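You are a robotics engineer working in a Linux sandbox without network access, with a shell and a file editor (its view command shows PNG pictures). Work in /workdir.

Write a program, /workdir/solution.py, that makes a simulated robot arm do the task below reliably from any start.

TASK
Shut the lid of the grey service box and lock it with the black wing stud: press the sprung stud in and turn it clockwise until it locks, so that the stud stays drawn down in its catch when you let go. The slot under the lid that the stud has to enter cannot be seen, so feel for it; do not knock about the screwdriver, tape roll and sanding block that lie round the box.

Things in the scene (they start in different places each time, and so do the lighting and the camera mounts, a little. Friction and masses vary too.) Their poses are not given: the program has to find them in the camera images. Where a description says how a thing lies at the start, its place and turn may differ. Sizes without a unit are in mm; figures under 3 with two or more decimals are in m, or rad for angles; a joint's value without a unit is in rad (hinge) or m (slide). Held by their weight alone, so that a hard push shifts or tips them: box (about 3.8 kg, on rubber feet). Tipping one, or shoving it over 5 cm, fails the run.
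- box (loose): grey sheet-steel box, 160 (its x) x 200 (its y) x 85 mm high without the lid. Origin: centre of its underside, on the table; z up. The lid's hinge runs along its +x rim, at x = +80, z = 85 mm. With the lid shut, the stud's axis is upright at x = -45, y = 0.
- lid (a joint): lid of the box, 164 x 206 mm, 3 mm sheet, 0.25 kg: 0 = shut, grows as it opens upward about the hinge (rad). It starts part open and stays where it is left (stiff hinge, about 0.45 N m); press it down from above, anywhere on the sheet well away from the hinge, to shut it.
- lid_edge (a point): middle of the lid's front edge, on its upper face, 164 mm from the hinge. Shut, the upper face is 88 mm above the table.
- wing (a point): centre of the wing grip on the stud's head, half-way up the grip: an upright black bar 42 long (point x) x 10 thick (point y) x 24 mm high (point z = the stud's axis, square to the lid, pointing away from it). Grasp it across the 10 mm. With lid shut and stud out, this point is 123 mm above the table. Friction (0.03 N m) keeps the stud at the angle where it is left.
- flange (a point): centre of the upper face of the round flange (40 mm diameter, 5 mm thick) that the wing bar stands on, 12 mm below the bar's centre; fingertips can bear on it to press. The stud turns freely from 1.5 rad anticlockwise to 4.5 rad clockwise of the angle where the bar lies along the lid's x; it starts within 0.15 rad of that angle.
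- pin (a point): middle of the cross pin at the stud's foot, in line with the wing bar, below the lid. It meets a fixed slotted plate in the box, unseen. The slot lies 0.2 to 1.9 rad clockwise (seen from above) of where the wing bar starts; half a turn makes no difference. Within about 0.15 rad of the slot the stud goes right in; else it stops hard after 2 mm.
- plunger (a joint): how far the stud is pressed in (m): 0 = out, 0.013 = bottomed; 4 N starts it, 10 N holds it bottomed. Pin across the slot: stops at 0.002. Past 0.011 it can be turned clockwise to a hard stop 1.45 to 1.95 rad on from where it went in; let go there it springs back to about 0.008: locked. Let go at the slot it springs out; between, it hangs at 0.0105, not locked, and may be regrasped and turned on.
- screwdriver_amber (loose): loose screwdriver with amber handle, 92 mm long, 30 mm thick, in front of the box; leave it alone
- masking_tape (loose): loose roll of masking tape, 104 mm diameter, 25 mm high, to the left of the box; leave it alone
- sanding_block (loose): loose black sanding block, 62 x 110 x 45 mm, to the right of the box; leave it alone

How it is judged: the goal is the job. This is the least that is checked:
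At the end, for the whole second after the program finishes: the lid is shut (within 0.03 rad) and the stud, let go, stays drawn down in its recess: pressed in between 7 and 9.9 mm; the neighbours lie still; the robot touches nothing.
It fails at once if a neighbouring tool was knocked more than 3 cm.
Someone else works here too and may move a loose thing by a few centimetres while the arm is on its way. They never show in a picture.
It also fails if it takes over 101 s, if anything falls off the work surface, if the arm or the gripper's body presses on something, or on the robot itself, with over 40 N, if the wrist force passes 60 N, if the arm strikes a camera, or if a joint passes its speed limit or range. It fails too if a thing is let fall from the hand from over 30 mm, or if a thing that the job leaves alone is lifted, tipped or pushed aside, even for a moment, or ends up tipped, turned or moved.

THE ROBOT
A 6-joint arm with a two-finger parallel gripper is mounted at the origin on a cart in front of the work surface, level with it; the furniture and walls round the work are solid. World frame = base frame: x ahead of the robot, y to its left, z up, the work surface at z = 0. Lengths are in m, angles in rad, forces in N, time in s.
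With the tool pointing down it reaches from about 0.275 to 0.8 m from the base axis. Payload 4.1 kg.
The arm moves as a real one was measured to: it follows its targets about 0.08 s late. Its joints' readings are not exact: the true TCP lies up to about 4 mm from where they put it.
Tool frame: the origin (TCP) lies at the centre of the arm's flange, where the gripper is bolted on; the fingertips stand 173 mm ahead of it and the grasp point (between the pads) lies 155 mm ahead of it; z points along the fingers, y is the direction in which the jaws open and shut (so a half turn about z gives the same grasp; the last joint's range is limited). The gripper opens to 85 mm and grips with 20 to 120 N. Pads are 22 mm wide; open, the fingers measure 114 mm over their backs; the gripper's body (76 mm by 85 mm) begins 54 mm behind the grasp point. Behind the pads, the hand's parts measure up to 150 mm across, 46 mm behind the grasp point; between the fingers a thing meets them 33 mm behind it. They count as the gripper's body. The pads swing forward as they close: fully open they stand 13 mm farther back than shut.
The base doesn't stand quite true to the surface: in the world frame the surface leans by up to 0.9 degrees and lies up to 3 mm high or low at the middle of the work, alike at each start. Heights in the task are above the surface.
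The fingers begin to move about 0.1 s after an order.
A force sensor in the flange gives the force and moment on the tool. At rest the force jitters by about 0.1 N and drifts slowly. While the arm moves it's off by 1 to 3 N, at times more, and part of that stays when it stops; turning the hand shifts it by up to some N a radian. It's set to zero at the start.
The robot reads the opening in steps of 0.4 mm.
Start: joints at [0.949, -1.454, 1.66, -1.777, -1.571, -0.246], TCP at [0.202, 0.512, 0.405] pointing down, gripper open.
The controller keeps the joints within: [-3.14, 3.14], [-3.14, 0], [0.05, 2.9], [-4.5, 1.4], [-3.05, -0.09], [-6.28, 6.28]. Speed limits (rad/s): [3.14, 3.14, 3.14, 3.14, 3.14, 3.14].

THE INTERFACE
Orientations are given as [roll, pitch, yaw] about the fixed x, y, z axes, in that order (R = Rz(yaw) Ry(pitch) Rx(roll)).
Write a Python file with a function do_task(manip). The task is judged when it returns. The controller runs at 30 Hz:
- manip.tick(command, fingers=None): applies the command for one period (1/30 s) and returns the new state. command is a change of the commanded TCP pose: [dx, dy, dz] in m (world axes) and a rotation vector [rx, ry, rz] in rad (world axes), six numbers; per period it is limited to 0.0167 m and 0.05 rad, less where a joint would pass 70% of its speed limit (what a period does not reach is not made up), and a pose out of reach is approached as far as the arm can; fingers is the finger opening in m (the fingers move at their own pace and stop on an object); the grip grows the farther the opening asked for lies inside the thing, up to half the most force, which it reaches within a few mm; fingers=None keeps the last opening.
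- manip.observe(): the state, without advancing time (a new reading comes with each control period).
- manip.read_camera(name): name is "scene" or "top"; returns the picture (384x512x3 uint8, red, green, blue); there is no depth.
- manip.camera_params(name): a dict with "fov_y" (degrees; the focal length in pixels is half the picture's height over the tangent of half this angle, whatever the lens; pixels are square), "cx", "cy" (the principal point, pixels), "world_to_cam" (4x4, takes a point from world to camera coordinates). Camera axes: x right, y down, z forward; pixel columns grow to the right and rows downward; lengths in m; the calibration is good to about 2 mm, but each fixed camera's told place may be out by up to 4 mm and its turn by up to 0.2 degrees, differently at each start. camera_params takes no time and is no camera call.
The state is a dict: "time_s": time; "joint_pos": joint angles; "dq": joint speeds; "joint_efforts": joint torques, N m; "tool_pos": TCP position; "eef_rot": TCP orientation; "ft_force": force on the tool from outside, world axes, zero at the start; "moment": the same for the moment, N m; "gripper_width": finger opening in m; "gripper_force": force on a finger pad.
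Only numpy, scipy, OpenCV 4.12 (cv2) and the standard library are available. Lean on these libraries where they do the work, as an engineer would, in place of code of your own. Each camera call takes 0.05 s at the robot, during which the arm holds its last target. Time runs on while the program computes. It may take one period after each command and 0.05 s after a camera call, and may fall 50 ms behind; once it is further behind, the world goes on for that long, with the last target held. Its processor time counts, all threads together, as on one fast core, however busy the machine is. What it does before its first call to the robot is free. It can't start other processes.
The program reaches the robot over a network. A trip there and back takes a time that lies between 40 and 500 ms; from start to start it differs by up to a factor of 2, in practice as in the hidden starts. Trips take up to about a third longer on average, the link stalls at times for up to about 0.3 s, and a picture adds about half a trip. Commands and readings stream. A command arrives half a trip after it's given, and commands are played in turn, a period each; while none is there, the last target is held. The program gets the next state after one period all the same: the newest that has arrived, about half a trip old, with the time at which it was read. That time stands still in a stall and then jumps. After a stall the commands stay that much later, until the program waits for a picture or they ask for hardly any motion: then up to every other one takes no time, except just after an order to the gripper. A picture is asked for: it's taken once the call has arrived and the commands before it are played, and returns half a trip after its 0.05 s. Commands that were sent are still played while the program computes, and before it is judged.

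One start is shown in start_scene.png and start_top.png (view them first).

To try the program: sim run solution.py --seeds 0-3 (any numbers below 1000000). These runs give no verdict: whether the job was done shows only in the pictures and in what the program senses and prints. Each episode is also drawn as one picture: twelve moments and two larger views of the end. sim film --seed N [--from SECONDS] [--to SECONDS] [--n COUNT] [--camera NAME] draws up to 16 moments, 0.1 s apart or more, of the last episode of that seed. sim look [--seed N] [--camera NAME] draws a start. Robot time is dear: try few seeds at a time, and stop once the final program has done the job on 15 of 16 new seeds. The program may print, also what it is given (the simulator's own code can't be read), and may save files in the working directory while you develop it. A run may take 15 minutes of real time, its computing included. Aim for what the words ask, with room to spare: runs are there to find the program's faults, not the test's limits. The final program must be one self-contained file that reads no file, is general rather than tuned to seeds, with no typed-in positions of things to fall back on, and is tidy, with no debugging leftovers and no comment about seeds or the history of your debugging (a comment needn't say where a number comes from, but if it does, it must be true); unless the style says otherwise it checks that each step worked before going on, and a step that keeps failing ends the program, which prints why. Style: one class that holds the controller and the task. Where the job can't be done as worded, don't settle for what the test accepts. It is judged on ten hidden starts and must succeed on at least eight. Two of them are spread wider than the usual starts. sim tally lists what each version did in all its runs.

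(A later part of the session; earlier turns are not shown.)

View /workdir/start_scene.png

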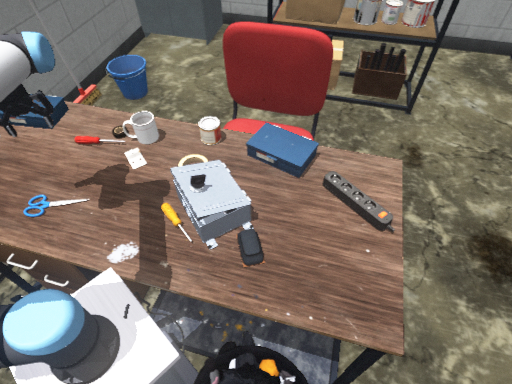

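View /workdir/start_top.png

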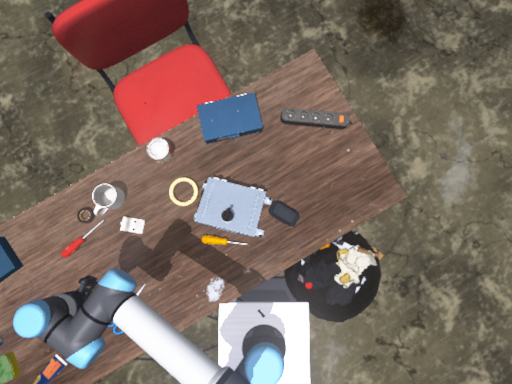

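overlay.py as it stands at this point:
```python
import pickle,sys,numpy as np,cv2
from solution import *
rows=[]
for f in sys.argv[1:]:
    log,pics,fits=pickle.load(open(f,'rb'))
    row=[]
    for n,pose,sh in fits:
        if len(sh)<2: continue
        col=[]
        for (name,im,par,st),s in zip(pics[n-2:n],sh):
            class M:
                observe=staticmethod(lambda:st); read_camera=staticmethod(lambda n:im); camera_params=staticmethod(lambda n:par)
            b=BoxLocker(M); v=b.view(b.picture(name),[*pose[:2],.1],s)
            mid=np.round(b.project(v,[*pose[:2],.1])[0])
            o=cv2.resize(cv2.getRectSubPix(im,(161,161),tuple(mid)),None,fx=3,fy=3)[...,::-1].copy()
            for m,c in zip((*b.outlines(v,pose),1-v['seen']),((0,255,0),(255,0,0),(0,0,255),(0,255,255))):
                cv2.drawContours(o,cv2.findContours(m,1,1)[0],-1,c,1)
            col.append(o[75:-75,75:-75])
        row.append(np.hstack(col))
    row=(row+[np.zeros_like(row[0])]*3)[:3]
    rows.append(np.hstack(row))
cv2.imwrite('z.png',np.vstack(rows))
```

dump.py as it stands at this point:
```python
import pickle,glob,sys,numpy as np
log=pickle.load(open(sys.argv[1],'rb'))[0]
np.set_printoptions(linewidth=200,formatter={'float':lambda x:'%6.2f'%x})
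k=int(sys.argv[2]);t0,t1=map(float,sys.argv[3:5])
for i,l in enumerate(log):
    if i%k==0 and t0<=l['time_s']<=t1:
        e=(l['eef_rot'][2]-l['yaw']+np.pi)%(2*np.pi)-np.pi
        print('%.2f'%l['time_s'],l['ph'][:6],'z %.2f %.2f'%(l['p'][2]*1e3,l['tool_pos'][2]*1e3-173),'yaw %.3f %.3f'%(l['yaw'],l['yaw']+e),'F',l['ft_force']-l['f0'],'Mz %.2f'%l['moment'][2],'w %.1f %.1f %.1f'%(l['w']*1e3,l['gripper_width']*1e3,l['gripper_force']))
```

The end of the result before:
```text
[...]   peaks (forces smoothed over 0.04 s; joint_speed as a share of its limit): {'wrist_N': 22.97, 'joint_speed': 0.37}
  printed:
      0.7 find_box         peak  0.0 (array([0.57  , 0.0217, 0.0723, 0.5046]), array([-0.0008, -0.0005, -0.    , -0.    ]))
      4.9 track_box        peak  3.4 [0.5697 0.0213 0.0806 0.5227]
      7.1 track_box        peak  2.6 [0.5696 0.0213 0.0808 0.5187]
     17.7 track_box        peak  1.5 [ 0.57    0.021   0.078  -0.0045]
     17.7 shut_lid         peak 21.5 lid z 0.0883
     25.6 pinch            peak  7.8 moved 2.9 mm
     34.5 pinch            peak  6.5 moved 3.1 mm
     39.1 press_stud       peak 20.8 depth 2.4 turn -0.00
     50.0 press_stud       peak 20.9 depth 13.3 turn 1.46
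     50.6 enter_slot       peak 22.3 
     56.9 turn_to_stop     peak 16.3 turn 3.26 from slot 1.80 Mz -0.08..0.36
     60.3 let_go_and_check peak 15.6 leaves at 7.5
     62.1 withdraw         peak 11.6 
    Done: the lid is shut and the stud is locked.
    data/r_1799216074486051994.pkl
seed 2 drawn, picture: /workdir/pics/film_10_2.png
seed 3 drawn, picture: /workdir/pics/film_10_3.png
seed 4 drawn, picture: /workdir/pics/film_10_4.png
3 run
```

```bash
cd /workdir; python3 overlay.py data/r_1799216071769060621.pkl data/r_1799216064713195891.pkl data/r_1799216074486051994.pkl; python3 dump.py data/r_1799216074486051994.pkl 5 26 63
```

View /workdir/z.png

View /workdir/pics/film_10_3.png

```text
26.04  z 116.30 116.43 yaw 1.649 1.649 F [  0.01  -0.12  -0.12] Mz 0.01 w 56.0 50.4 0.0
26.21  z 116.30 116.37 yaw 1.648 1.649 F [ -0.22   0.02  -0.36] Mz 0.01 w 56.0 56.2 0.0
26.38  z 116.30 116.32 yaw 1.614 1.649 F [ -0.09   0.07  -0.41] Mz -0.00 w 56.0 56.2 0.0
26.52  z 116.30 116.36 yaw 1.534 1.646 F [ -0.54  -0.18  -0.33] Mz 0.01 w 56.0 56.2 0.0
26.72  z 116.30 116.33 yaw 1.412 1.597 F [ -0.02  -0.17   0.15] Mz 0.00 w 56.0 56.2 0.0
26.88  z 116.30 116.34 yaw 1.256 1.527 F [ -0.77   0.92   0.11] Mz 0.01 w 56.0 56.2 0.0
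27.05  z 116.30 116.33 yaw 1.076 1.397 F [ -1.17   0.81   0.18] Mz 0.01 w 56.0 56.2 0.0
27.23  z 116.30 116.30 yaw 0.883 1.230 F [ -1.66   1.28  -0.17] Mz 0.01 w 56.0 56.2 0.0
27.38  z 116.30 116.31 yaw 0.689 1.057 F [ -1.59   2.06  -0.47] Mz -0.00 w 56.0 56.2 0.0
27.55  z 116.30 116.29 yaw 0.505 0.864 F [ -2.25   2.95   0.16] Mz -0.01 w 56.0 56.2 0.0
27.72  z 116.30 116.33 yaw 0.344 0.671 F [ -2.00   3.22  -0.57] Mz -0.01 w 56.0 56.2 0.0
27.88  z 116.30 116.34 yaw 0.215 0.489 F [ -2.32   4.72   0.27] Mz -0.03 w 56.0 56.2 0.0
28.05  z 116.30 116.37 yaw 0.125 0.331 F [ -2.30   5.46  -1.04] Mz -0.03 w 56.0 56.2 0.0
28.21  z 116.30 116.31 yaw 0.082 0.211 F [ -2.22   5.97  -0.63] Mz -0.03 w 56.0 56.2 0.0
28.38 pinch z 116.30 116.32 yaw 0.078 0.121 F [ -1.69   5.91   0.04] Mz -0.04 w 34.0 56.2 0.0
28.55 pinch z 116.30 116.34 yaw 0.078 0.082 F [ -1.69   5.93  -0.19] Mz -0.04 w 34.0 56.2 0.0
28.72 pinch z 116.30 116.35 yaw 0.078 0.078 F [ -1.89   5.87  -0.24] Mz -0.05 w 34.0 45.1 0.0
28.87 pinch z 116.30 116.32 yaw 0.078 0.078 F [ -0.14  -0.15   0.17] Mz -0.04 w 33.5 34.0 0.0
29.04 pinch z 116.30 116.27 yaw 0.078 0.078 F [ -0.10  -0.12   0.27] Mz -0.04 w 32.4 34.0 0.0
29.22 pinch z 116.30 116.33 yaw 0.078 0.078 F [ -0.20  -0.10   0.06] Mz -0.05 w 31.2 33.6 0.0
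29.38 pinch z 116.30 116.35 yaw 0.078 0.078 F [ -0.17  -0.08   0.28] Mz -0.05 w 30.0 32.5 0.0
29.55 pinch z 116.30 116.30 yaw 0.078 0.078 F [  0.01  -0.10   0.16] Mz -0.05 w 28.9 31.3 0.0
29.70 pinch z 116.30 116.33 yaw 0.078 0.078 F [ -0.11   0.13   0.20] Mz -0.04 w 27.7 30.2 0.0
29.88 pinch z 116.30 116.36 yaw 0.078 0.078 F [ -0.01  -0.15   0.00] Mz -0.05 w 26.5 29.0 0.0
30.05 pinch z 116.30 116.36 yaw 0.078 0.078 F [ -0.10  -0.10  -0.05] Mz -0.05 w 25.4 27.9 0.0
30.20 pinch z 116.30 116.28 yaw 0.078 0.078 F [ -0.12  -0.16   0.04] Mz -0.04 w 24.2 26.7 0.0
30.38 pinch z 116.30 116.32 yaw 0.078 0.078 F [ -0.22   0.08  -0.05] Mz -0.04 w 23.0 25.6 0.0
30.55 pinch z 116.30 116.30 yaw 0.078 0.078 F [ -0.09   0.00   0.08] Mz -0.05 w 21.9 24.4 0.0
30.72 pinch z 116.30 116.36 yaw 0.078 0.078 F [ -0.04  -0.06  -0.02] Mz -0.04 w 20.7 23.3 0.0
30.88 pinch z 116.30 116.33 yaw 0.078 0.078 F [  0.08   0.10  -0.01] Mz -0.05 w 19.5 22.2 0.0
31.05 pinch z 116.30 116.32 yaw 0.078 0.078 F [  0.15  -0.16  -0.06] Mz -0.04 w 18.4 20.6 0.0
31.20 pinch z 116.30 116.34 yaw 0.078 0.078 F [ -0.02  -0.09  -0.01] Mz -0.04 w 17.2 19.9 0.0
31.38 pinch z 116.30 116.36 yaw 0.078 0.078 F [ -0.37  -0.80   0.08] Mz -0.03 w 16.0 18.3 0.4
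31.53 pinch z 116.30 116.38 yaw 0.078 0.078 F [ -0.29  -2.84   0.49] Mz -0.01 w 14.9 17.6 1.3
31.71 pinch z 116.30 116.39 yaw 0.078 0.078 F [ -1.47  -3.68   1.34] Mz -0.01 w 14.9 16.0 1.8
31.87 pinch z 116.30 116.38 yaw 0.078 0.078 F [ -2.53  -4.73   2.01] Mz -0.01 w 14.9 15.3 2.1
32.05 pinch z 116.30 116.39 yaw 0.078 0.078 F [ -2.79  -4.92   2.20] Mz -0.03 w 14.9 14.9 2.2
32.22 pinch z 116.30 116.43 yaw 0.078 0.078 F [ -2.81  -4.81   2.29] Mz -0.02 w 14.9 14.9 2.2
32.38 pinch z 116.30 116.42 yaw 0.078 0.078 F [ -2.93  -4.87   2.13] Mz -0.02 w 14.9 14.9 2.2
32.54 pinch z 116.30 116.28 yaw 0.078 0.078 F [ -0.22   0.10   0.04] Mz -0.05 w 14.9 14.9 0.0
32.69 pinch z 116.30 116.33 yaw 0.078 0.078 F [ -0.36   0.33  -0.11] Mz -0.05 w 14.9 14.9 0.0
32.88 pinch z 116.30 116.31 yaw 0.078 0.078 F [ -0.03   0.30   0.13] Mz -0.05 w 14.9 14.9 0.0
33.05 pinch z 116.30 116.30 yaw 0.078 0.078 F [  0.02   0.23   0.22] Mz -0.04 w 13.7 14.9 0.0
33.20 pinch z 116.30 116.31 yaw 0.078 0.078 F [ -0.03   0.31   0.16] Mz -0.04 w 12.5 14.9 0.0
33.38 pinch z 116.30 116.34 yaw 0.078 0.078 F [ -0.05   0.18   0.08] Mz -0.05 w 11.4 13.8 0.0
33.54 pinch z 116.30 116.33 yaw 0.078 0.078 F [ -0.09   0.27   0.16] Mz -0.05 w 10.2 12.6 0.0
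33.72 pinch z 116.30 116.36 yaw 0.078 0.078 F [ -0.00   0.21   0.12] Mz -0.06 w 9.0 11.5 0.0
33.84 pinch z 116.30 116.32 yaw 0.078 0.078 F [  0.16  -0.82  -0.04] Mz -0.02 w 8.1 10.7 1.6
33.84 pinch z 116.30 116.32 yaw 0.078 0.078 F [  0.16  -0.82  -0.04] Mz -0.02 w 8.1 10.7 1.6
34.21 pinch z 116.30 116.36 yaw 0.078 0.078 F [ -1.06  -0.73   1.23] Mz -0.02 w 8.1 9.6 26.9
34.39 pinch z 116.30 116.41 yaw 0.078 0.078 F [ -1.41  -0.69   1.85] Mz -0.02 w 8.1 9.2 42.4
34.56 enter_ z 116.30 116.43 yaw 0.078 0.078 F [ -1.16  -0.71   1.96] Mz -0.02 w 12.0 9.2 42.5
34.73 enter_ z 116.30 116.44 yaw 0.078 0.078 F [ -1.19  -0.80   2.06] Mz -0.02 w 12.0 9.2 42.5
34.88 enter_ z 116.30 116.44 yaw 0.078 0.078 F [ -1.22  -0.68   1.94] Mz -0.02 w 12.0 9.2 42.5
35.04 press_ z 116.22 116.34 yaw 0.078 0.078 F [  1.09   0.59  -1.24] Mz -0.05 w 12.0 11.8 0.0
35.21 press_ z 115.80 116.34 yaw 0.078 0.078 F [  0.93   0.37  -1.53] Mz -0.05 w 12.0 11.8 0.0
35.38 press_ z 115.38 116.31 yaw 0.078 0.078 F [  0.99   0.31  -1.40] Mz -0.04 w 12.0 11.8 0.0
35.53 press_ z 114.97 116.15 yaw 0.078 0.078 F [  0.92   0.36  -1.40] Mz -0.05 w 12.0 11.8 0.0
35.72 press_ z 114.55 115.73 yaw 0.078 0.078 F [  1.02   0.51  -1.48] Mz -0.05 w 12.0 11.8 0.0
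35.88 press_ z 114.13 115.35 yaw 0.078 0.078 F [  0.90   0.41  -1.32] Mz -0.05 w 12.0 11.8 0.0
36.04 press_ z 113.72 114.93 yaw 0.078 0.078 F [  1.12   0.43  -1.34] Mz -0.05 w 12.0 11.8 0.0
36.22 press_ z 113.30 114.47 yaw 0.078 0.078 F [  0.94   0.51  -1.53] Mz -0.04 w 12.0 11.8 0.0
36.39 press_ z 112.88 114.04 yaw 0.078 0.078 F [  0.89   0.64  -1.61] Mz -0.05 w 12.0 11.8 0.0
36.55 press_ z 112.47 113.68 yaw 0.078 0.078 F [  1.14   0.63  -1.54] Mz -0.06 w 12.0 11.8 0.0
36.72 press_ z 112.05 113.24 yaw 0.078 0.078 F [  1.00   0.54  -1.72] Mz -0.04 w 12.0 11.8 0.0
36.88 press_ z 111.63 112.78 yaw 0.078 0.078 F [  1.23   0.57  -1.69] Mz -0.05 w 12.0 11.8 0.0
37.05 press_ z 111.22 112.42 yaw 0.078 0.078 F [  1.20   0.42  -1.55] Mz -0.04 w 12.0 11.8 0.0
37.20 press_ z 110.80 112.02 yaw 0.078 0.078 F [  1.29   0.58  -1.93] Mz -0.04 w 12.0 11.8 0.0
37.27 press_ z 110.38 111.91 yaw 0.078 0.078 F [  0.74   0.58  -0.32] Mz -0.05 w 12.0 11.8 0.6
37.55 press_ z 110.22 111.37 yaw 0.078 0.078 F [ -0.03   0.66   1.55] Mz -0.04 w 12.0 11.8 1.7
37.70 press_ z 109.80 111.01 yaw 0.078 0.078 F [ -0.12   0.90   1.79] Mz -0.05 w 12.0 11.8 1.7
37.88 press_ z 109.38 110.63 yaw 0.078 0.078 F [ -0.20   0.81   1.92] Mz -0.05 w 12.0 11.8 1.8
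38.04 press_ z 108.97 110.23 yaw 0.078 0.078 F [ -0.43   0.67   2.02] Mz -0.04 w 12.0 11.8 1.9
38.22 press_ z 108.55 109.82 yaw 0.078 0.078 F [ -0.31   0.44   2.57] Mz -0.05 w 12.0 11.8 2.1
38.38 press_ z 108.13 109.58 yaw 0.078 0.078 F [ -1.96   0.67   6.67] Mz -0.04 w 12.0 11.8 4.1
38.53 press_ z 107.88 109.37 yaw 0.078 0.078 F [ -3.98   0.94  10.71] Mz -0.04 w 12.0 11.8 6.1
38.73 press_ z 107.88 109.22 yaw 0.078 0.078 F [ -5.93   1.25  15.71] Mz -0.04 w 12.0 11.8 8.6
38.88 press_ z 107.88 109.09 yaw 0.078 0.078 F [ -7.70   1.53  18.85] Mz -0.04 w 12.0 11.8 10.4
39.04 press_ z 107.88 109.10 yaw 0.078 0.078 F [ -7.81   1.63  18.94] Mz -0.04 w 12.0 11.8 10.3
39.23 enter_ z 107.88 109.06 yaw 0.078 0.078 F [ -7.60   1.51  19.14] Mz -0.04 w 9.0 11.8 10.3
39.37 enter_ z 107.88 109.08 yaw 0.078 0.078 F [ -7.51   1.57  18.87] Mz -0.05 w 9.0 11.8 10.3
39.53 enter_ z 107.88 109.16 yaw 0.078 0.078 F [ -6.63   1.22  18.51] Mz 0.00 w 9.0 9.6 27.1
39.72 enter_ z 108.08 109.15 yaw 0.078 0.078 F [ -6.53   0.97  18.55] Mz -0.01 w 9.0 9.6 27.1
39.89 enter_ z 108.08 109.23 yaw 0.078 0.078 F [ -6.11   1.27  17.14] Mz -0.01 w 9.0 9.6 26.9
40.02 enter_ z 108.08 109.28 yaw 0.078 0.078 F [ -5.78   1.07  16.44] Mz -0.01 w 9.0 9.6 26.7
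40.19 enter_ z 108.08 109.21 yaw 0.031 0.078 F [ -5.65   0.97  16.23] Mz -0.00 w 9.0 9.6 26.7
40.38 enter_ z 108.08 109.22 yaw -0.027 0.072 F [ -5.56   1.27  16.67] Mz 0.03 w 9.0 9.6 26.8
40.54 enter_ z 108.08 109.23 yaw -0.085 0.050 F [ -5.43   0.90  16.34] Mz 0.01 w 9.0 9.6 26.8
40.72 enter_ z 108.08 109.17 yaw -0.144 -0.009 F [ -4.90   1.09  16.43] Mz -0.01 w 9.0 9.6 26.7
40.88 enter_ z 108.08 109.23 yaw -0.202 -0.064 F [ -4.87   1.45  16.30] Mz 0.01 w 9.0 9.6 26.8
41.04 enter_ z 108.08 109.16 yaw -0.260 -0.123 F [ -4.96   2.33  16.53] Mz -0.01 w 9.0 9.6 26.8
41.22 enter_ z 108.08 109.22 yaw -0.307 -0.184 F [ -4.65   2.00  16.17] Mz -0.01 w 9.0 9.6 26.8
41.38 enter_ z 108.08 109.23 yaw -0.365 -0.242 F [ -4.16   2.64  16.55] Mz -0.01 w 9.0 9.6 26.8
41.55 enter_ z 108.08 109.21 yaw -0.424 -0.301 F [ -3.88   3.07  16.70] Mz -0.01 w 9.0 9.6 26.8
41.69 enter_ z 108.08 109.19 yaw -0.482 -0.350 F [ -4.11   3.43  16.26] Mz -0.01 w 9.0 9.6 26.7
41.88 enter_ z 108.08 109.21 yaw -0.540 -0.417 F [ -3.67   3.52  16.80] Mz -0.02 w 9.0 9.6 26.7
42.05 enter_ z 108.08 109.20 yaw -0.599 -0.476 F [ -3.39   3.79  16.34] Mz -0.02 w 9.0 9.6 26.7
42.21 enter_ z 108.08 109.20 yaw -0.657 -0.531 F [ -2.69   3.36  16.38] Mz -0.01 w 9.0 9.6 26.7
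42.38 enter_ z 108.08 109.22 yaw -0.715 -0.592 F [ -2.96   4.43  16.20] Mz -0.02 w 9.0 9.6 26.7
42.54 enter_ z 108.08 109.21 yaw -0.774 -0.648 F [ -1.41   4.88  15.82] Mz -0.02 w 9.0 9.6 26.6
42.72 enter_ z 108.08 109.22 yaw -0.832 -0.709 F [ -0.72   4.27  15.70] Mz -0.05 w 9.0 9.6 26.6
42.88 enter_ z 108.08 109.18 yaw -0.890 -0.765 F [ -0.45   4.74  15.41] Mz -0.04 w 9.0 9.6 26.5
43.02 enter_ z 108.08 109.18 yaw -0.949 -0.817 F [ -0.55   4.83  14.99] Mz -0.03 w 9.0 9.6 26.5
43.22 enter_ z 108.08 109.16 yaw -1.007 -0.884 F [ -0.54   4.49  14.06] Mz -0.04 w 9.0 9.6 26.4
43.38 enter_ z 108.08 109.16 yaw -1.065 -0.939 F [  0.82   4.99  14.49] Mz -0.04 w 9.0 9.6 26.3
43.55 enter_ z 108.08 109.09 yaw -1.124 -1.001 F [  2.10   4.73  13.05] Mz -0.04 w 9.0 9.6 26.1
43.72 enter_ z 108.08 108.98 yaw -1.182 -1.059 F [  3.39   5.29  11.07] Mz -0.07 w 9.0 9.6 25.7
43.88 enter_ z 108.08 108.90 yaw -1.240 -1.114 F [  4.56   4.29   8.38] Mz -0.08 w 9.0 9.6 25.3
44.06 enter_ z 108.08 108.72 yaw -1.299 -1.179 F [  7.02   4.86   4.60] Mz -0.08 w 9.0 9.6 25.2
44.22 enter_ z 108.08 108.65 yaw -1.357 -1.234 F [  7.23   4.15   3.45] Mz -0.07 w 9.0 9.6 25.0
44.39 enter_ z 108.08 108.61 yaw -1.380 -1.295 F [  7.75   4.63   3.02] Mz -0.08 w 9.0 9.6 24.9
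44.53 enter_ z 108.08 108.64 yaw -1.380 -1.345 F [  8.52   3.85   3.23] Mz -0.09 w 9.0 9.6 24.9
44.71 enter_ z 108.08 108.55 yaw -1.380 -1.379 F [  8.86   4.34   3.30] Mz -0.08 w 9.0 9.6 24.8
44.88 press_ z 107.74 108.59 yaw -1.380 -1.380 F [  8.89   4.21   3.09] Mz -0.08 w 9.0 9.6 24.8
45.05 press_ z 107.33 108.58 yaw -1.380 -1.380 F [  8.61   4.17   3.44] Mz -0.08 w 9.0 9.6 24.9
45.22 press_ z 106.91 108.21 yaw -1.380 -1.380 F [  8.70   3.95   3.21] Mz -0.08 w 9.0 9.6 24.9
45.38 press_ z 106.49 107.82 yaw -1.380 -1.380 F [  8.47   3.89   3.58] Mz -0.07 w 9.0 9.6 24.9
45.56 press_ z 106.08 107.36 yaw -1.380 -1.380 F [  8.46   4.04   3.65] Mz -0.07 w 9.0 9.6 25.0
45.72 press_ z 105.66 106.99 yaw -1.380 -1.380 F [  8.53   4.34   4.19] Mz -0.07 w 9.0 9.6 25.0
45.88 press_ z 105.24 106.63 yaw -1.380 -1.380 F [  8.15   4.07   4.20] Mz -0.08 w 9.0 9.6 25.1
46.02 press_ z 104.83 106.28 yaw -1.380 -1.380 F [  7.97   3.93   4.21] Mz -0.07 w 9.0 9.6 25.1
46.21 press_ z 104.41 105.80 yaw -1.380 -1.380 F [  7.89   4.27   4.61] Mz -0.07 w 9.0 9.6 25.2
46.38 press_ z 103.99 105.33 yaw -1.380 -1.380 F [  7.84   4.24   4.72] Mz -0.07 w 9.0 9.6 25.2
46.55 press_ z 103.58 104.96 yaw -1.380 -1.380 F [  7.89   4.23   4.77] Mz -0.08 w 9.0 9.6 25.3
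46.72 press_ z 103.16 104.57 yaw -1.380 -1.380 F [  7.77   4.60   5.09] Mz -0.08 w 9.0 9.6 25.3
46.88 press_ z 102.74 104.14 yaw -1.380 -1.380 F [  7.77   4.58   5.18] Mz -0.08 w 9.0 9.6 25.4
47.03 press_ z 102.33 103.75 yaw -1.380 -1.380 F [  7.94   4.32   5.51] Mz -0.08 w 9.0 9.6 25.4
47.22 press_ z 101.91 103.35 yaw -1.380 -1.380 F [  7.75   4.20   5.32] Mz -0.07 w 9.0 9.6 25.5
47.38 press_ z 101.49 102.93 yaw -1.380 -1.380 F [  7.43   4.17   5.89] Mz -0.07 w 9.0 9.6 25.5
47.53 press_ z 101.08 102.58 yaw -1.380 -1.380 F [  7.32   4.03   6.06] Mz -0.08 w 9.0 9.6 25.6
47.71 press_ z 100.74 102.18 yaw -1.380 -1.380 F [  7.47   4.12   5.87] Mz -0.09 w 9.0 9.6 25.6
47.88 press_ z 100.33 101.75 yaw -1.380 -1.380 F [  7.55   4.34   6.18] Mz -0.07 w 9.0 9.6 25.6
48.05 press_ z 99.99 101.39 yaw -1.380 -1.380 F [  7.33   4.49   6.79] Mz -0.08 w 9.0 9.6 25.7
48.22 press_ z 99.58 101.00 yaw -1.380 -1.380 F [  7.52   4.28   6.35] Mz -0.08 w 9.0 9.6 25.7
48.38 press_ z 99.16 100.63 yaw -1.380 -1.380 F [  7.00   4.56   6.58] Mz -0.09 w 9.0 9.6 25.8
48.55 press_ z 98.83 100.28 yaw -1.380 -1.380 F [  7.44   4.55   6.85] Mz -0.08 w 9.0 9.6 25.8
48.70 press_ z 98.41 99.86 yaw -1.380 -1.380 F [  7.17   4.31   6.97] Mz -0.08 w 9.0 9.6 25.9
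48.88 press_ z 98.08 99.50 yaw -1.380 -1.380 F [  7.24   4.53   7.13] Mz -0.08 w 9.0 9.6 25.9
49.05 press_ z 97.66 99.10 yaw -1.380 -1.380 F [  7.24   4.63   7.34] Mz -0.08 w 9.0 9.6 25.9
49.20 press_ z 97.33 98.86 yaw -1.380 -1.380 F [  7.19   4.56   7.70] Mz -0.08 w 9.0 9.6 26.0
49.39 press_ z 96.99 98.51 yaw -1.380 -1.380 F [  5.27   4.92  12.27] Mz -0.08 w 9.0 9.6 27.1
49.55 press_ z 96.91 98.40 yaw -1.380 -1.380 F [  3.65   5.29  16.04] Mz -0.08 w 9.0 9.6 28.1
49.72 press_ z 96.91 98.34 yaw -1.380 -1.380 F [  1.86   5.39  19.79] Mz -0.08 w 9.0 9.6 28.9
49.88 press_ z 96.91 98.30 yaw -1.380 -1.380 F [  1.68   5.47  20.04] Mz -0.09 w 9.0 9.6 29.0
50.05 press_ z 96.91 98.31 yaw -1.380 -1.380 F [  1.72   5.47  19.85] Mz -0.08 w 9.0 9.6 29.0
50.23 enter_ z 97.35 98.30 yaw -1.380 -1.380 F [  1.68   5.32  19.92] Mz -0.09 w 9.0 9.6 29.0
50.38 enter_ z 97.35 98.38 yaw -1.380 -1.380 F [  2.89   5.25  16.62] Mz -0.08 w 9.0 9.6 28.2
50.55 enter_ z 97.35 98.48 yaw -1.380 -1.380 F [  4.42   4.97  13.67] Mz -0.09 w 9.0 9.6 27.5
50.73 turn_t z 97.35 98.47 yaw -1.447 -1.380 F [  4.43   4.94  14.05] Mz -0.08 w 9.0 9.6 27.6
50.89 turn_t z 97.35 98.46 yaw -1.530 -1.396 F [  4.65   5.14  13.67] Mz -0.07 w 9.0 9.6 27.6
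51.05 turn_t z 97.35 98.45 yaw -1.614 -1.469 F [  5.34   4.69  13.87] Mz -0.08 w 9.0 9.6 27.5
51.22 turn_t z 97.35 98.46 yaw -1.697 -1.551 F [  5.71   4.95  12.61] Mz -0.08 w 9.0 9.6 27.5
51.38 turn_t z 97.35 98.46 yaw -1.780 -1.630 F [  6.06   4.94  14.17] Mz -0.07 w 9.0 9.6 27.5
51.55 turn_t z 97.35 98.47 yaw -1.864 -1.713 F [  6.58   4.27  13.31] Mz -0.08 w 9.0 9.6 27.4
51.73 turn_t z 97.35 98.50 yaw -1.947 -1.801 F [  7.05   3.73  13.26] Mz -0.08 w 9.0 9.6 27.4
51.88 turn_t z 97.35 98.42 yaw -2.030 -1.876 F [  7.69   3.86  13.74] Mz -0.07 w 9.0 9.6 27.3
52.03 turn_t z 97.35 98.49 yaw -2.114 -1.955 F [  8.58   3.24  13.10] Mz -0.07 w 9.0 9.6 27.3
52.22 turn_t z 97.35 98.45 yaw -2.197 -2.046 F [  8.78   2.57  12.27] Mz -0.07 w 9.0 9.6 27.3
52.38 turn_t z 97.35 98.44 yaw -2.280 -2.130 F [  8.70   1.96  12.22] Mz -0.07 w 9.0 9.6 27.2
52.52 turn_t z 97.35 98.47 yaw -2.364 -2.201 F [  8.74   1.63  12.40] Mz -0.07 w 9.0 9.6 27.2
52.72 turn_t z 97.35 98.51 yaw -2.447 -2.296 F [  9.42   0.99  12.09] Mz -0.07 w 9.0 9.6 27.2
52.88 turn_t z 97.35 98.50 yaw -2.530 -2.372 F [  9.68   1.12  11.99] Mz -0.06 w 9.0 9.6 27.1
53.05 turn_t z 97.35 98.44 yaw -2.614 -2.455 F [  9.27   0.35  12.35] Mz -0.05 w 9.0 9.6 27.1
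53.22 turn_t z 97.35 98.44 yaw -2.630 -2.538 F [  9.76  -0.44  11.93] Mz -0.06 w 9.0 9.6 27.1
53.38 turn_t z 97.35 98.48 yaw -2.660 -2.616 F [  9.96  -1.12  11.97] Mz -0.06 w 9.0 9.6 27.1
53.54 turn_t z 97.35 98.49 yaw -2.690 -2.634 F [  9.96  -0.95  12.14] Mz -0.05 w 9.0 9.6 27.1
53.72 turn_t z 97.35 98.47 yaw -2.720 -2.663 F [  9.91  -0.82  11.68] Mz -0.05 w 9.0 9.6 27.1
53.88 turn_t z 97.35 98.47 yaw -2.750 -2.693 F [ 10.09  -0.71  11.76] Mz -0.05 w 9.0 9.6 27.0
54.06 turn_t z 97.35 98.46 yaw -2.780 -2.725 F [ 10.01  -1.33  11.49] Mz -0.05 w 9.0 9.6 27.0
54.21 turn_t z 97.35 98.48 yaw -2.810 -2.752 F [ 10.04  -1.36  11.37] Mz -0.04 w 9.0 9.6 27.0
54.38 turn_t z 97.35 98.48 yaw -2.840 -2.782 F [  9.81  -1.79  11.68] Mz -0.05 w 9.0 9.6 27.0
54.55 turn_t z 97.35 98.48 yaw -2.870 -2.813 F [ 10.04  -1.82  11.66] Mz -0.04 w 9.0 9.6 27.0
54.72 turn_t z 97.35 98.44 yaw -2.900 -2.843 F [  9.44  -1.57  11.75] Mz -0.05 w 9.0 9.6 27.0
54.88 turn_t z 97.35 98.49 yaw -2.930 -2.873 F [  9.28  -2.18  11.50] Mz -0.03 w 9.0 9.6 27.0
55.04 turn_t z 97.35 98.50 yaw -2.960 -2.902 F [  9.93  -2.21  11.08] Mz -0.03 w 9.0 9.6 27.0
55.23 turn_t z 97.35 98.50 yaw -2.990 -2.935 F [ 10.02  -2.71  11.32] Mz -0.03 w 9.0 9.6 27.0
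55.38 turn_t z 97.35 98.50 yaw -3.020 -2.963 F [  9.63  -2.74  11.77] Mz -0.04 w 9.0 9.6 27.0
55.53 turn_t z 97.35 98.48 yaw -3.050 -2.990 F [  9.58  -3.04  11.00] Mz -0.04 w 9.0 9.6 27.0
55.72 turn_t z 97.35 98.50 yaw -3.080 -3.023 F [  9.48  -3.14  11.53] Mz -0.03 w 9.0 9.6 27.0
55.88 turn_t z 97.35 98.49 yaw -3.110 -3.053 F [  9.53  -3.37  11.73] Mz -0.03 w 9.0 9.6 27.0
56.05 turn_t z 97.35 98.50 yaw -3.140 -3.083 F [  9.63  -3.27  11.56] Mz -0.03 w 9.0 9.6 27.0
56.22 turn_t z 97.35 98.56 yaw -3.170 -3.113 F [  9.89  -4.05  11.02] Mz -0.02 w 9.0 9.6 27.0
56.30 turn_t z 97.35 98.48 yaw -3.200 -3.128 F [  9.27  -3.69  11.21] Mz -0.00 w 9.0 9.6 27.0
56.55 turn_t z 97.35 98.47 yaw -3.230 -3.168 F [  9.41  -4.24  11.54] Mz 0.12 w 9.0 9.6 27.6
56.68 turn_t z 97.35 98.51 yaw -3.260 -3.174 F [  9.26  -4.67  11.03] Mz 0.16 w 9.0 9.6 27.8
56.88 turn_t z 97.35 98.50 yaw -3.181 -3.207 F [  8.86  -4.58  11.79] Mz 0.36 w 9.0 9.6 31.2
57.05 let_go z 97.35 98.50 yaw -3.181 -3.237 F [  8.40  -4.93  12.05] Mz 0.56 w 15.0 9.6 36.2
57.22 let_go z 97.35 98.48 yaw -3.181 -3.254 F [  8.16  -4.96  12.21] Mz 0.52 w 15.0 9.6 37.3
57.38 let_go z 97.39 98.48 yaw -3.181 -3.185 F [  8.99  -4.18  11.41] Mz 0.10 w 15.0 9.6 29.4
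57.55 let_go z 97.81 98.39 yaw -3.181 -3.181 F [  8.85  -5.59  10.46] Mz -0.03 w 15.0 14.9 6.2
57.71 let_go z 98.62 98.40 yaw -3.181 -3.181 F [  9.03  -5.38  10.78] Mz -0.03 w 15.0 14.9 6.2
57.88 let_go z 99.63 98.47 yaw -3.181 -3.181 F [  9.81  -5.78   8.60] Mz -0.03 w 15.0 14.9 5.1
58.03 let_go z 100.62 98.65 yaw -3.181 -3.181 F [ 11.12  -5.69   4.36] Mz -0.02 w 15.0 14.9 3.1
58.20 let_go z 101.37 99.44 yaw -3.181 -3.181 F [ 10.99  -5.80   4.11] Mz -0.03 w 15.0 14.9 2.9
58.38 let_go z 101.70 100.49 yaw -3.181 -3.181 F [ 11.29  -6.30   3.55] Mz -0.03 w 15.0 14.9 2.7
58.55 let_go z 101.71 101.38 yaw -3.181 -3.181 F [ 11.21  -5.84   3.48] Mz -0.04 w 15.0 14.9 2.5
58.72 let_go z 101.71 102.10 yaw -3.181 -3.181 F [ 11.43  -5.54   3.91] Mz -0.04 w 15.0 14.9 2.7
58.88 let_go z 101.71 102.39 yaw -3.181 -3.181 F [ 11.34  -5.75   4.27] Mz -0.03 w 15.0 14.9 2.8
59.05 let_go z 101.77 102.40 yaw -3.181 -3.181 F [ 11.31  -5.77   4.36] Mz -0.03 w 15.0 14.9 2.8
59.21 let_go z 102.35 102.40 yaw -3.181 -3.181 F [ 11.22  -5.77   4.23] Mz -0.04 w 15.0 14.9 2.8
59.38 let_go z 103.32 102.52 yaw -3.181 -3.181 F [ 11.14  -5.85   4.59] Mz -0.03 w 15.0 14.9 3.0
59.53 let_go z 104.24 103.13 yaw -3.181 -3.181 F [ 10.83  -5.48   5.31] Mz -0.03 w 15.0 14.9 3.4
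59.72 let_go z 104.70 103.70 yaw -3.181 -3.181 F [  9.03  -4.52  -1.67] Mz -0.06 w 15.0 14.9 0.0
59.87 let_go z 104.71 104.29 yaw -3.181 -3.181 F [  9.13  -4.81  -1.94] Mz -0.06 w 15.0 14.9 0.0
60.02 let_go z 104.71 104.74 yaw -3.181 -3.181 F [  9.07  -4.81  -1.77] Mz -0.04 w 15.0 14.9 0.0
60.22 let_go z 104.71 104.70 yaw -3.181 -3.181 F [  9.04  -4.67  -1.75] Mz -0.05 w 15.0 14.9 0.0
60.38 withdr z 104.71 104.74 yaw -3.181 -3.181 F [  8.99  -4.74  -1.73] Mz -0.05 w 27.0 14.9 0.0
60.55 withdr z 104.71 104.75 yaw -3.181 -3.181 F [  9.01  -4.72  -1.67] Mz -0.04 w 27.0 14.9 0.0
60.72 withdr z 104.93 104.74 yaw -3.181 -3.181 F [  9.04  -4.64  -1.70] Mz -0.05 w 27.0 26.7 0.0
60.89 withdr z 112.35 104.73 yaw -3.181 -3.181 F [  9.34  -4.85  -1.94] Mz -0.05 w 27.0 27.1 0.0
61.03 withdr z 128.44 105.24 yaw -3.181 -3.181 F [  9.05  -4.75  -2.32] Mz -0.06 w 27.0 27.1 0.0
61.22 withdr z 148.89 114.37 yaw -3.181 -3.181 F [  9.19  -4.62  -1.80] Mz -0.05 w 27.0 27.1 0.0
61.38 withdr z 168.22 130.34 yaw -3.181 -3.181 F [  8.22  -4.78  -2.69] Mz -0.06 w 27.0 27.1 0.0
61.54 withdr z 181.26 150.86 yaw -3.181 -3.181 F [  9.53  -5.80  -2.54] Mz -0.06 w 27.0 27.1 0.0
61.71 withdr z 184.71 169.73 yaw -3.181 -3.181 F [ 10.35  -5.11  -0.86] Mz -0.06 w 27.0 27.1 0.0
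61.88 withdr z 184.71 181.91 yaw -3.181 -3.181 F [  9.17  -4.44  -1.68] Mz -0.05 w 27.0 27.1 0.0
62.04 withdr z 184.71 184.78 yaw -3.181 -3.181 F [  8.92  -4.48  -2.05] Mz -0.05 w 27.0 27.1 0.0
```

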